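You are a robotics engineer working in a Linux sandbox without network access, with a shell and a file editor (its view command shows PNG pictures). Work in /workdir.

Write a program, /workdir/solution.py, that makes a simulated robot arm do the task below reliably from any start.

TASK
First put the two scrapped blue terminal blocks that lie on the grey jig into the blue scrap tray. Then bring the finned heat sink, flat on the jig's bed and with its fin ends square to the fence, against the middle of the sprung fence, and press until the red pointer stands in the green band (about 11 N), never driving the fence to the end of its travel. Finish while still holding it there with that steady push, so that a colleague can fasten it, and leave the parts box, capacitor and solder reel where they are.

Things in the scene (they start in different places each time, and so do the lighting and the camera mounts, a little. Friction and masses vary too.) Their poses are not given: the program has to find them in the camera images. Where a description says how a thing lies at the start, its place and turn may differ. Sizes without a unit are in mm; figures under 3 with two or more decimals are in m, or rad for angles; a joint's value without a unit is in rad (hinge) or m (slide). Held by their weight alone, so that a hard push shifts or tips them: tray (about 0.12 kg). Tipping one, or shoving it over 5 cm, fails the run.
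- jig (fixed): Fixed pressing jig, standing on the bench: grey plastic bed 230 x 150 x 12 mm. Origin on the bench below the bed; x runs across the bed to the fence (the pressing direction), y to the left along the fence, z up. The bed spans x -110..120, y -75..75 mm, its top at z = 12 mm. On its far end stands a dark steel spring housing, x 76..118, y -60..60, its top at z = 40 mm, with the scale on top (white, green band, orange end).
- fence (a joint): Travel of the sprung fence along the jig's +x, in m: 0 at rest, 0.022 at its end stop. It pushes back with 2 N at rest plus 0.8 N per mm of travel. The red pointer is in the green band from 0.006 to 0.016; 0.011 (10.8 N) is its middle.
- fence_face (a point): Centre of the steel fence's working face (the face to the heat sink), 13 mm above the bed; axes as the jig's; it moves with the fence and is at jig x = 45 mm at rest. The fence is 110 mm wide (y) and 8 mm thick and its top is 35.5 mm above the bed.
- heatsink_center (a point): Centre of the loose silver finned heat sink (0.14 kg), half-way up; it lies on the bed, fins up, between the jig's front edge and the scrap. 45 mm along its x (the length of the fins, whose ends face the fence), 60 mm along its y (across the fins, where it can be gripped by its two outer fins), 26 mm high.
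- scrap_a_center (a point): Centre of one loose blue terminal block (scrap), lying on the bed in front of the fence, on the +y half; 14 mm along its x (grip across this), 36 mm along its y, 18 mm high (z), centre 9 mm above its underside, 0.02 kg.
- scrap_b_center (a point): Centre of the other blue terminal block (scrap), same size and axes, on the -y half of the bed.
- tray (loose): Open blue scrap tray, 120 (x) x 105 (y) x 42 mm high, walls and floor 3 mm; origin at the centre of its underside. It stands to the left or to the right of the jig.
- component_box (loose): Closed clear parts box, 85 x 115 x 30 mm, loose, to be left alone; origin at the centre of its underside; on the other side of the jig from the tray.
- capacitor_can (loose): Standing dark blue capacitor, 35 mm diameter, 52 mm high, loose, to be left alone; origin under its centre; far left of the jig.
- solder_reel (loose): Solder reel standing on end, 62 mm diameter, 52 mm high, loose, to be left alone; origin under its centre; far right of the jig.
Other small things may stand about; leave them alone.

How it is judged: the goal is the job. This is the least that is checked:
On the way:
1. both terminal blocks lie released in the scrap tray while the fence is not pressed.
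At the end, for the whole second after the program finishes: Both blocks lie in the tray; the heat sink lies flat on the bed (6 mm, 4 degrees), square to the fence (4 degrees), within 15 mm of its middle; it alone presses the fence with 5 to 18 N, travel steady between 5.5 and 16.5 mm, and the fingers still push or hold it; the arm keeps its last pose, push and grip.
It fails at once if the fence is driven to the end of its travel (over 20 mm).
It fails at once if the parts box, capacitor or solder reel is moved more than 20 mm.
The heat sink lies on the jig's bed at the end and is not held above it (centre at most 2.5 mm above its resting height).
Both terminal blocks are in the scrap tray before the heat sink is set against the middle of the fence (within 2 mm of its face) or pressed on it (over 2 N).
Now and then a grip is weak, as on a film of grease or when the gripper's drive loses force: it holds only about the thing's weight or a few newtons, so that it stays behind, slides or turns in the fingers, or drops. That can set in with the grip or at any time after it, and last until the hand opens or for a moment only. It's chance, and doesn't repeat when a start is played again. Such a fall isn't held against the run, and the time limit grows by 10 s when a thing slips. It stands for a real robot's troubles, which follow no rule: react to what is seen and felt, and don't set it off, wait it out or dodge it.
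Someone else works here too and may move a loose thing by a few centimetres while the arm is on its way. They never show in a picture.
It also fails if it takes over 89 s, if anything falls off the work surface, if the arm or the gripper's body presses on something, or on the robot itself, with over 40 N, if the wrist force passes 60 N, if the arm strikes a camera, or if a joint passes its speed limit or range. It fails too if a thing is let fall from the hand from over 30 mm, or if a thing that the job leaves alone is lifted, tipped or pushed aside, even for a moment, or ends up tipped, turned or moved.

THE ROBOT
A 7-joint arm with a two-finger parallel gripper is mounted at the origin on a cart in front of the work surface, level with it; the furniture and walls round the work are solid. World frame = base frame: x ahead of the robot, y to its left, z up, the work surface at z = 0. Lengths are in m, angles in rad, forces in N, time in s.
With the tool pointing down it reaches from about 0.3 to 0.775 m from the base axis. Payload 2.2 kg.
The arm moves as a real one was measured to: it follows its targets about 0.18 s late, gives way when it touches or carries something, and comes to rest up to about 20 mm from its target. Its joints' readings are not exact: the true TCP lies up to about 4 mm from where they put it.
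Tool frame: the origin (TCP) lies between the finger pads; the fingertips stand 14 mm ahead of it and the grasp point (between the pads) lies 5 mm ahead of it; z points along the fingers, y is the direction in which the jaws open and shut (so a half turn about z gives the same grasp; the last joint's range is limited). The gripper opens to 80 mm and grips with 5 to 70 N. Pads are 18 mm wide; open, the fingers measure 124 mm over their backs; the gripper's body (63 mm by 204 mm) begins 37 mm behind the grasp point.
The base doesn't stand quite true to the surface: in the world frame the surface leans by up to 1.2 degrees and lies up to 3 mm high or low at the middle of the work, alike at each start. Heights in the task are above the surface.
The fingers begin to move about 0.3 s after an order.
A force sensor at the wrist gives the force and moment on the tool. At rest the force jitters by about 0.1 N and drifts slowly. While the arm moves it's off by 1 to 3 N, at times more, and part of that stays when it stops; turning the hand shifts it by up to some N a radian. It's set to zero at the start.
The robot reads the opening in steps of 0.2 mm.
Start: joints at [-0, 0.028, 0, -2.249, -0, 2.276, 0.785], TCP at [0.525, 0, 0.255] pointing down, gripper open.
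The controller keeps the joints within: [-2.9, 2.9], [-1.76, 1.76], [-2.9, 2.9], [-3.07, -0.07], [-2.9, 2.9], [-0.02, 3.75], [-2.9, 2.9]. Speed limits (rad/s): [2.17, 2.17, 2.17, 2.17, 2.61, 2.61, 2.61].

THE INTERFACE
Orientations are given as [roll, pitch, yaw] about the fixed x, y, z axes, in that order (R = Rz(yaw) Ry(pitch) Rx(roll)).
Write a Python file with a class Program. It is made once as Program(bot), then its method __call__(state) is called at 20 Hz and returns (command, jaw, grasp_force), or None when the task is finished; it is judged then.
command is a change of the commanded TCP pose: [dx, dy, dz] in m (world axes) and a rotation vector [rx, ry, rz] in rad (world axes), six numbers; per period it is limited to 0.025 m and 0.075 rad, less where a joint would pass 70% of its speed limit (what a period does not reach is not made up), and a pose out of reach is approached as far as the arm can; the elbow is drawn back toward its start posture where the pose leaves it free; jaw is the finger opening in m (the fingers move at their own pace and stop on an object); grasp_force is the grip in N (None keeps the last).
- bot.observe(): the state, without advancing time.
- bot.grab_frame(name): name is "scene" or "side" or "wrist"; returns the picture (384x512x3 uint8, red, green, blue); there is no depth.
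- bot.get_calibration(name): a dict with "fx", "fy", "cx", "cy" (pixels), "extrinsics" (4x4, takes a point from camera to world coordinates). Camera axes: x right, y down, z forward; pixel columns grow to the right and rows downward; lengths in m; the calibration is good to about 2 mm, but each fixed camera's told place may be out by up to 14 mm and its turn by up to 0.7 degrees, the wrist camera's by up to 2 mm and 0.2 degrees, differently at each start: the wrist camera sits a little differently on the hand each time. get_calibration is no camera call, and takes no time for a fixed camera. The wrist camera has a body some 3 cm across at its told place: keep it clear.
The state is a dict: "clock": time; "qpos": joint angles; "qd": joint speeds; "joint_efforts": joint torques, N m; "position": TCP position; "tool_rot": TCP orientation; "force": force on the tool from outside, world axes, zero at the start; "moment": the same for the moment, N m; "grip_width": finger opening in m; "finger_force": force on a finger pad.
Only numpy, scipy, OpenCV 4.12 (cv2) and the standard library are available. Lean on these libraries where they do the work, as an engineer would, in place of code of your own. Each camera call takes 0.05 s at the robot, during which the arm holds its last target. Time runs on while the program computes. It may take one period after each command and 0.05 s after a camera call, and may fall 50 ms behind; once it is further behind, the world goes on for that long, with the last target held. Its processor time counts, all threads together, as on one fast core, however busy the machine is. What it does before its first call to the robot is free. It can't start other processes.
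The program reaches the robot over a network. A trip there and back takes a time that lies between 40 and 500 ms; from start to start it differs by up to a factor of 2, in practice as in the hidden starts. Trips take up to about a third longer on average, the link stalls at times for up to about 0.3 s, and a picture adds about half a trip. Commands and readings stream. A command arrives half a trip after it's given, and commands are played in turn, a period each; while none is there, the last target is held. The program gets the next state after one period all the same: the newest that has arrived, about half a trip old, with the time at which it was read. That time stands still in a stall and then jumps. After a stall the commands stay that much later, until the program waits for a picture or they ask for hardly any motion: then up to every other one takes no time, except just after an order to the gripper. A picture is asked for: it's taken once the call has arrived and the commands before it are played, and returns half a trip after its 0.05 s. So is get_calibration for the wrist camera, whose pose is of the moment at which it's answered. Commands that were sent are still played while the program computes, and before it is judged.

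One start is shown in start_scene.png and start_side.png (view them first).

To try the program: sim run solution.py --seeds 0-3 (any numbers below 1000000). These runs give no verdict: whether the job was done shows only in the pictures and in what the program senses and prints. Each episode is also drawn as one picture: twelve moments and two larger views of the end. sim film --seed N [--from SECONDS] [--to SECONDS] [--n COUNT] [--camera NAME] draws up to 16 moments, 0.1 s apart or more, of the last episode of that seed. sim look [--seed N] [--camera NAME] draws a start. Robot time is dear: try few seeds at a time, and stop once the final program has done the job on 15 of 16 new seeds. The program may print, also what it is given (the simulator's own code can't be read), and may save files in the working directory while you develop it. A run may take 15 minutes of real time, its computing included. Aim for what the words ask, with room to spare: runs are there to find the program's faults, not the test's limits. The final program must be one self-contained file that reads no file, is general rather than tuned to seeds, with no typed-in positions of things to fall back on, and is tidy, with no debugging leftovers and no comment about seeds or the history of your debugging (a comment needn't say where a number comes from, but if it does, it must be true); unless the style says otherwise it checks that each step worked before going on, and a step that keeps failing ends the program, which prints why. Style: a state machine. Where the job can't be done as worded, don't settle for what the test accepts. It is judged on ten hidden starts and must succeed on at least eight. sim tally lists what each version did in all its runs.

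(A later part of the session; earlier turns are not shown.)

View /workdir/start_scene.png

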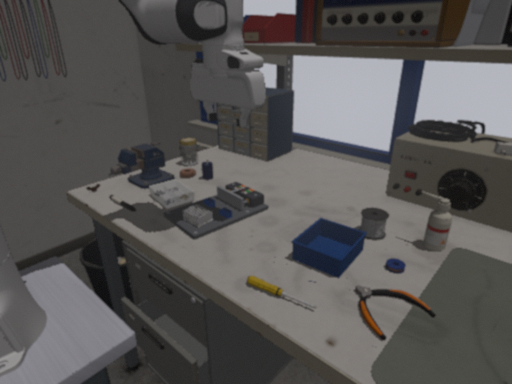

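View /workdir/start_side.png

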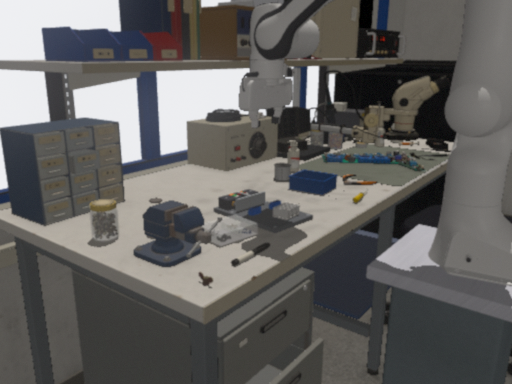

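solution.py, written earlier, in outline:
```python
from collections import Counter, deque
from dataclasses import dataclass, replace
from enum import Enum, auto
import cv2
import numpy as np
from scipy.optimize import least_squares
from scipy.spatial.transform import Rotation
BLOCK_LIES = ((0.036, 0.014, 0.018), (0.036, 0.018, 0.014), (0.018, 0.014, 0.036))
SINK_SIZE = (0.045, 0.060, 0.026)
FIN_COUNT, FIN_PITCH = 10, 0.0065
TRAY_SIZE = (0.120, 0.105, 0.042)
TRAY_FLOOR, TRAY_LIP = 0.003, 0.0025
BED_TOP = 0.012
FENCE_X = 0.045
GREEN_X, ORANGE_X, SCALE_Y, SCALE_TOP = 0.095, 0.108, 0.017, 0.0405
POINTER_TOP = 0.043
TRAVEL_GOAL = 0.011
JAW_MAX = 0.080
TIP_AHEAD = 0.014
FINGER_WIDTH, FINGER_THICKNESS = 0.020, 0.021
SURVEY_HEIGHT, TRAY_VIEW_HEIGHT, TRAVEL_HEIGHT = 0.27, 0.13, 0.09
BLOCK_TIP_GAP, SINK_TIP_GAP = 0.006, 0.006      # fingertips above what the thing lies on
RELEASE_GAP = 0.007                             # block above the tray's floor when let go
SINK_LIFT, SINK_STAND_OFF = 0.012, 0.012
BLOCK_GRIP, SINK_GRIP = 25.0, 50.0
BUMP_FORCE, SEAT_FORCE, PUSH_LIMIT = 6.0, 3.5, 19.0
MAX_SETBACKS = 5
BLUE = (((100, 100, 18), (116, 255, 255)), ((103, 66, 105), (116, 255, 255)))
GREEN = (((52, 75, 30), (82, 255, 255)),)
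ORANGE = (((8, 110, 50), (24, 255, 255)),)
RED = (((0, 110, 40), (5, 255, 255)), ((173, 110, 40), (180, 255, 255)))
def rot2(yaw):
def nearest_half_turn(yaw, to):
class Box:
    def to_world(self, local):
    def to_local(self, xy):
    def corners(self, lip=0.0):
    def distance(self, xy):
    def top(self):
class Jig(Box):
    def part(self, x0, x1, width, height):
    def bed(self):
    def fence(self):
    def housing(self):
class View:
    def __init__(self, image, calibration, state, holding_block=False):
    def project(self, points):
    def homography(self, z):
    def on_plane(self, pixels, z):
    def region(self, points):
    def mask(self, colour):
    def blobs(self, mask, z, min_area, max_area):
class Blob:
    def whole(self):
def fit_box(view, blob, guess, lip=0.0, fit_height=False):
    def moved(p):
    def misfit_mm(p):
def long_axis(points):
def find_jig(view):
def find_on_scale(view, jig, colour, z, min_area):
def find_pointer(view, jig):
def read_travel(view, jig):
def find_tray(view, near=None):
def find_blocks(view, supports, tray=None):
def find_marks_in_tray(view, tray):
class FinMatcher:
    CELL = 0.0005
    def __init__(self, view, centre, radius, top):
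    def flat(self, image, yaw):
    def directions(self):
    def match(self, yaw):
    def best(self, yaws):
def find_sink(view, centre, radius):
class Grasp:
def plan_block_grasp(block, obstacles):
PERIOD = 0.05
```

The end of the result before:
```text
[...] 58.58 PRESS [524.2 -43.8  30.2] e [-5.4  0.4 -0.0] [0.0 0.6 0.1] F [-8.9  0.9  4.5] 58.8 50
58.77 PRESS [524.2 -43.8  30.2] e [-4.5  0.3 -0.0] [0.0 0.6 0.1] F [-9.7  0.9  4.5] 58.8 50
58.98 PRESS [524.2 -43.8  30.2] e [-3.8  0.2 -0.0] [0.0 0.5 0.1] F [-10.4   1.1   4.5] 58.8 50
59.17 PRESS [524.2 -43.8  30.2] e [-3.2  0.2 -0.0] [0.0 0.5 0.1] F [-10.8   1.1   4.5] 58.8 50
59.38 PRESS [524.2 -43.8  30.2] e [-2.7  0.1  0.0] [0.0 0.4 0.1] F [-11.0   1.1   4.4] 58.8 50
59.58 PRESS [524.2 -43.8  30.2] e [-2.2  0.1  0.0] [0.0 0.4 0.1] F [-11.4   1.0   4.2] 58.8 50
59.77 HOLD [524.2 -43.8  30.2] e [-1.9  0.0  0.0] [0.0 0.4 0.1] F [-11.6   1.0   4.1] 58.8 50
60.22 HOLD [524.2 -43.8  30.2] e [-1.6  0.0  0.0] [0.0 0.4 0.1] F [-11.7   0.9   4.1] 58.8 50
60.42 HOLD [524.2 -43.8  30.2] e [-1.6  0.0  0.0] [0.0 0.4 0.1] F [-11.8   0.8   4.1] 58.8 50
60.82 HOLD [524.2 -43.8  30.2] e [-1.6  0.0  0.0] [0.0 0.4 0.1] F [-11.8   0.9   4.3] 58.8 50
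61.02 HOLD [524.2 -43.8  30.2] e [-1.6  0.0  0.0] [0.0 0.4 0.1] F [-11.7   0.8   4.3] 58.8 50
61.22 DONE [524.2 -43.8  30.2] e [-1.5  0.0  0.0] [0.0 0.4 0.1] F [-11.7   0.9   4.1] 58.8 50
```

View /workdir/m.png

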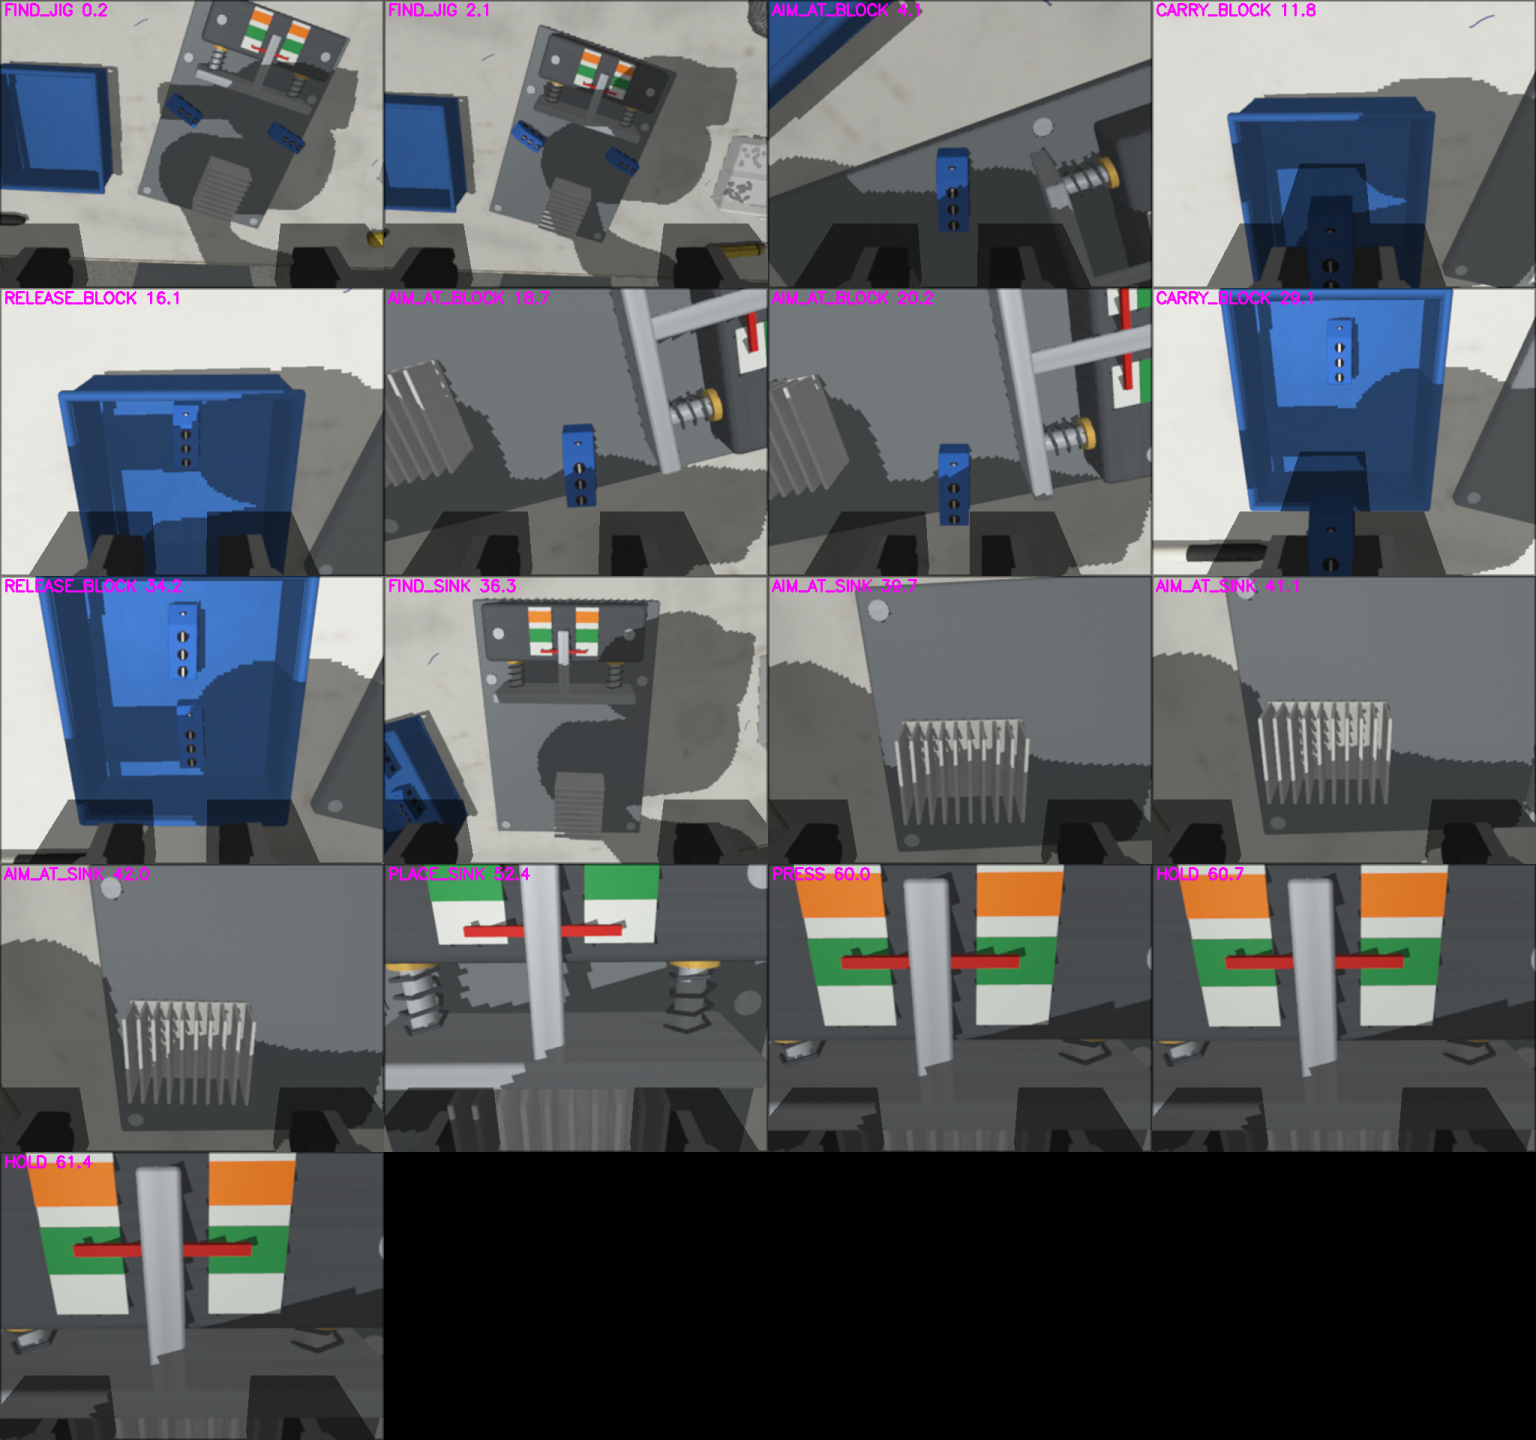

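```bash
cd /workdir; cat > id2.py <<'E'
import pickle
from solution import *
np.set_printoptions(precision=4,suppress=True,linewidth=190)
L,F=pickle.load(open('data/run_216236586.pkl','rb'))
def mkview(f):
    v=View.__new__(View);v.image,v.matrix,v.eye,v.free=f[1:5];v.hsv=cv2.cvtColor(v.image,cv2.COLOR_RGB2HSV);return v
for f in F:
    v=mkview(f)
    if 'SINK' in f[0] or 'JIG' in f[0]: print(f[0],f[5]['position'],f[5]['qpos'][[0,2]],find_sink(v,np.array([.43,-.03]),.04))
    if 'AIM_AT_B' in f[0]: print(f[0],f[5]['position'],find_blocks(v,[Box(np.array([.5,0]),0,0,(1,1,.012))]))
lead=np.zeros(7);lg=L[0][2];S=[]
for cur,s,g,tr,sp in L:
    J=jacobian(s['qpos'],s['position']);lead=np.clip(lead+3*np.linalg.pinv(J)@np.insert(g-lg,3,[0,0]),-FRICTION_LEAD,FRICTION_LEAD);lg=g
    S.append((sp,Rotation.from_rotvec((tr+J@lead)[3:])*pointing_down(g[3])))
def fk(q):
    o,fr=np.zeros(3),np.eye(3)
    for (a,d,t),an in zip(LINKS,q):
        c,s,k=np.cos(an),np.sin(an),1-abs(t);o=o+a*fr[:,0];fr=fr@[[c,-s,0],[s*k,c*k,-t],[s*t,c*t,k]];o=o+d*fr[:,2]
    return o+.2056*fr[:,2],Rotation.from_matrix(fr)*Rotation.from_euler('z',-np.pi/4)
QD=[]
for (cur,s,*_),(p,r) in zip(L,S):
    q=s['qpos'].copy()
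    for _ in range(4):
        pp,rr=fk(q);q+=np.linalg.pinv(jacobian(q,pp))@np.r_[p-pp,(r*rr.inv()).as_rotvec()]
    QD.append(q)
t=np.array([l[1]['clock'] for l in L]);Q=np.array([l[1]['qpos'] for l in L]);V=np.array([l[1]['qd'] for l in L]);QD=np.array(QD);TAU=np.array([l[1]['joint_efforts'] for l in L])
np.savez('data/j.npz',t=t,Q=Q,V=V,QD=QD)
A=np.gradient(V,axis=0)*20
for d in (1,2,3,4):
  E=np.roll(QD,d,0)-Q
  for j in range(7):
    m=(np.abs(V[:,j])>.015)&(t<55)&(t>1);X=np.c_[V[:,j],np.sign(V[:,j]),t*0+1,A[:,j]]
    x=np.linalg.lstsq(X[m],E[m,j],rcond=None)[0];print(d,j+1,x,(X[m]@x-E[m,j]).std().round(4))
for i in np.where((t>4.2)&(t<10))[0][::2]: print(t[i].round(2),((QD[i-2]-Q[i])[[1,3,5]]*1e3).round(1),V[i,[1,3,5]].round(3),TAU[i,[1,3,5]].round(2))
E
python3 id2.py
```

```text
FIND_JIG [0.5242 0.     0.2527] [-0.0001  0.0001] Box(xy=array([ 0.4238, -0.0326]), z=0.012, yaw=np.float64(-1.9333154697137058), size=(0.045, 0.06, 0.026))
FIND_JIG [ 0.5605 -0.0442  0.2703] [-0.0457 -0.0327] Box(xy=array([ 0.425 , -0.0318]), z=0.012, yaw=np.float64(-1.9362220547535924), size=(0.045, 0.06, 0.026))
AIM_AT_BLOCK [0.5126 0.0052 0.0763] [Box(xy=array([0.5153, 0.0084]), z=np.float64(0.012), yaw=np.float64(0.9012803415791593), size=(0.036, 0.014, 0.018))]
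AIM_AT_BLOCK [ 0.48   -0.0981  0.0802] [Box(xy=array([ 0.4895, -0.0938]), z=np.float64(0.012), yaw=np.float64(1.0280926125428775), size=(0.036, 0.014, 0.018))]
AIM_AT_BLOCK [ 0.4885 -0.0931  0.079 ] [Box(xy=array([ 0.4889, -0.0947]), z=np.float64(0.012), yaw=np.float64(1.026572131221722), size=(0.036, 0.014, 0.018))]
FIND_SINK [ 0.5339 -0.0583  0.204 ] [ 0.022  -0.1314] Box(xy=array([ 0.4246, -0.0274]), z=0.012, yaw=np.float64(-1.9324088846738192), size=(0.045, 0.06, 0.026))
AIM_AT_SINK [ 0.4244 -0.0272  0.0879] [-0.0991  0.0318] Box(xy=array([ 0.4276, -0.034 ]), z=0.012, yaw=np.float64(-1.9098621771937625), size=(0.045, 0.06, 0.026))
AIM_AT_SINK [ 0.4295 -0.0373  0.0916] [-0.1082  0.0195] Box(xy=array([ 0.4264, -0.0324]), z=0.012, yaw=np.float64(-1.9124088846738192), size=(0.045, 0.06, 0.026))
AIM_AT_SINK [ 0.4257 -0.0301  0.0892] [-0.0928  0.02  ] Box(xy=array([ 0.4264, -0.0324]), z=0.012, yaw=np.float64(-1.9124088846738192), size=(0.045, 0.06, 0.026))
PLACE_SINK [ 0.5064 -0.0406  0.0403] [ 0.0627 -0.1205] None
1 1 [0.3146 0.0041 0.0084 0.0398] 0.0218
1 2 [ 0.1867  0.0292 -0.0093  0.0335] 0.0149
1 3 [ 0.3295  0.0009 -0.008   0.0226] 0.0106
1 4 [0.261  0.0186 0.0077 0.0313] 0.0117
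1 5 [0.3348 0.0054 0.0112 0.0005] 0.0133
1 6 [ 0.2118  0.0248 -0.0155  0.0257] 0.0132
1 7 [0.2863 0.0135 0.0055 0.0331] 0.0478
2 1 [0.2809 0.0028 0.0085 0.0314] 0.019
2 2 [ 0.1702  0.0271 -0.0095  0.0276] 0.0131
2 3 [ 0.2838  0.0011 -0.0081  0.013 ] 0.0104
2 4 [0.2197 0.019  0.0074 0.0229] 0.0108
2 5 [ 0.2846  0.0056  0.0111 -0.005 ] 0.0136
2 6 [ 0.1794  0.0241 -0.016   0.0199] 0.0112
2 7 [0.2471 0.0109 0.0059 0.0244] 0.0414
3 1 [0.2436 0.0019 0.0086 0.0236] 0.0171
3 2 [ 0.1481  0.0251 -0.0096  0.021 ] 0.0121
3 3 [ 0.2343  0.0013 -0.0082  0.0049] 0.0103
3 4 [0.1751 0.0193 0.0072 0.0149] 0.0104
3 5 [ 0.2321  0.0057  0.0111 -0.0099] 0.0138
3 6 [ 0.1428  0.0235 -0.0164  0.0142] 0.01
3 7 [0.2051 0.009  0.0066 0.0167] 0.0377
4 1 [0.2032 0.001  0.0087 0.0158] 0.0161
4 2 [ 0.1197  0.0234 -0.0097  0.0143] 0.0116
4 3 [ 0.1827  0.0014 -0.0083 -0.0026] 0.0103
4 4 [0.128  0.0196 0.007  0.0076] 0.0104
4 5 [ 0.1774  0.0059  0.0109 -0.0141] 0.0139
4 6 [ 0.1021  0.023  -0.0167  0.0088] 0.0094
4 7 [0.1603 0.0077 0.0073 0.0097] 0.0365
4.22 [-16.1  -3.9  -1.6] [-0.001 -0.002  0.002] [-36.37  16.79   2.75]
4.32 [-16.6   7.6  -9.2] [-0.002 -0.001  0.009] [-36.88  17.48   2.79]
4.42 [-17.3   9.5 -12.7] [-0.015  0.017  0.001] [-37.16  18.2    2.77]
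4.51 [-17.2   7.  -14.5] [-0.028  0.025  0.001] [-36.67  17.72   2.53]
4.62 [-15.8   4.8 -16.3] [-0.028  0.001 -0.001] [-36.44  17.65   2.41]
4.72 [-14.5   3.9 -18. ] [-0.015 -0.002 -0.001] [-36.39  17.62   2.33]
4.82 [-14.    3.1 -19.8] [-0.003 -0.001 -0.001] [-36.42  17.53   2.26]
4.92 [-14.    2.3 -21.5] [ 0.001 -0.001 -0.001] [-36.35  17.38   2.15]
5.01 [-14.    1.5 -23.3] [ 0.001  0.001 -0.   ] [-36.22  17.2    2.05]
5.12 [-14.    0.8 -25.1] [ 0.001 -0.001  0.001] [-36.05  16.98   1.93]
5.22 [-14.    0.  -26.8] [-0.    -0.001  0.003] [-35.91  16.79   1.81]
5.32 [-13.9  -0.7 -28.6] [0.001 0.001 0.002] [-35.75  16.59   1.69]
5.41 [-13.9  -1.4 -30.2] [ 0.001  0.001 -0.004] [-35.64  16.44   1.6 ]
5.52 [-13.8  -2.1 -30.5] [ 0.    0.   -0.02] [-35.59  16.35   1.62]
5.62 [-13.8  -2.9 -29.8] [-0.001 -0.    -0.022] [-35.54  16.28   1.62]
5.72 [-13.8  -3.6 -28.4] [-0.     0.001 -0.024] [-35.49  16.2    1.62]
5.8 [-13.7  -4.3 -27.5] [-0.002  0.001 -0.021] [-35.45  16.13   1.62]
5.92 [-13.7  -5.  -25.7] [-0.001 -0.002 -0.015] [-35.38  16.03   1.62]
6.02 [-13.7  -5.7 -24.4] [-0.001  0.001 -0.011] [-35.32  15.95   1.61]
6.12 [-13.7  -6.4 -23.2] [ 0.    -0.002 -0.004] [-35.29  15.9    1.61]
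6.22 [-11.4  -6.2 -15. ] [ 0.    -0.004 -0.   ] [-35.29  15.93   1.65]
6.31 [-5.2 -5.6 -8.6] [-0.002 -0.002 -0.001] [-35.13  15.94   1.91]
6.42 [ 4.4 -4.2  0.1] [ 0.    -0.011  0.002] [-34.38  15.73   2.05]
6.51 [16.3 -1.3 10.9] [ 0.012 -0.017  0.002] [-33.73  15.65   2.26]
6.62 [27.1  2.1 23.2] [0.055 0.    0.001] [-33.54  15.61   2.65]
6.71 [35.8  5.2 34.3] [ 0.094 -0.001  0.067] [-33.79  15.71   2.76]
6.82 [39.8  9.  37.7] [ 0.129 -0.     0.134] [-34.05  15.74   2.74]
6.92 [41.8 13.3 36.9] [ 0.152 -0.001  0.164] [-34.49  15.91   2.74]
7.01 [42.8 18.  34. ] [0.153 0.002 0.174] [-34.89  16.08   2.74]
7.12 [39.8 23.  25.9] [0.142 0.001 0.157] [-35.3   16.34   2.74]
7.22 [37.  28.1 17.8] [ 0.12  -0.001  0.143] [-35.58  16.61   2.75]
7.32 [32.8 32.2  9.2] [0.101 0.017 0.095] [-35.8   16.67   2.75]
7.42 [26.7 33.4  1.6] [0.079 0.042 0.051] [-36.01  16.54   2.76]
7.52 [22.5 32.8 -2.1] [0.056 0.054 0.011] [-36.14  16.41   2.77]
7.62 [20.9 31.4 -3. ] [0.029 0.047 0.001] [-36.01  16.25   2.69]
7.71 [20.9 30.2 -3.3] [0.02  0.039 0.   ] [-35.88  16.18   2.63]
7.82 [21.2 28.6 -3.2] [ 0.018  0.029 -0.002] [-35.84  16.17   2.6 ]
7.92 [21.4 27.3 -3. ] [0.02  0.021 0.001] [-35.89  16.18   2.59]
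8.02 [21.3 26.2 -2.6] [ 0.024  0.019 -0.001] [-35.97  16.2    2.61]
8.11 [20.8 25.3 -2.2] [ 0.023  0.012 -0.   ] [-36.06  16.21   2.63]
8.22 [19.7 24.2 -1.7] [ 0.02   0.009 -0.002] [-36.15  16.22   2.65]
8.31 [18.8 23.4 -1.2] [0.017 0.008 0.001] [-36.2   16.21   2.67]
8.42 [17.9 22.6 -0.7] [ 0.008  0.003 -0.001] [-36.14  16.17   2.67]
8.52 [17.7 22.2 -0.2] [ 0.001  0.001 -0.001] [-36.02  16.1    2.65]
8.62 [17.7 21.8  0.3] [0.002 0.    0.002] [-35.98  16.05   2.66]
8.71 [17.5 21.6  0.6] [ 0.005 -0.001 -0.001] [-36.09  16.1    2.7 ]
8.81 [16.9 21.2  1.1] [ 0.005  0.002 -0.   ] [-36.22  16.16   2.73]
8.92 [16.6 20.8  1.5] [-0.001  0.001  0.003] [-36.1   16.06   2.71]
9.02 [16.4 20.4  2. ] [-0.    -0.     0.003] [-36.09  16.03   2.72]
9.12 [ 8.3 17.7 -3.2] [ 0.     0.001 -0.001] [-36.1   16.01   2.73]
9.2 [-13.3   2.  -16.7] [ 0.001 -0.001  0.002] [-36.1   15.99   2.74]
9.31 [-37.7  -4.8 -34.3] [-0.001  0.001  0.003] [-38.01  16.17   2.53]
9.42 [-67.  -12.  -56.5] [-0.014 -0.001  0.003] [-39.66  16.13   2.14]
9.45 [-96.6 -18.4 -80.2] [-0.034 -0.003  0.   ] [-40.1   16.19   1.98]
9.62 [-104.   -23.   -90.1] [-0.205  0.002 -0.188] [-40.35  16.12   1.67]
9.72 [-99.3 -27.2 -83.4] [-0.279 -0.    -0.271] [-39.09  15.71   1.67]
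9.82 [-79.7 -31.  -62.4] [-0.285 -0.002 -0.273] [-37.5   15.21   1.64]
9.91 [-59.6 -32.9 -42.1] [-0.246 -0.035 -0.207] [-36.17  15.06   1.6 ]
```

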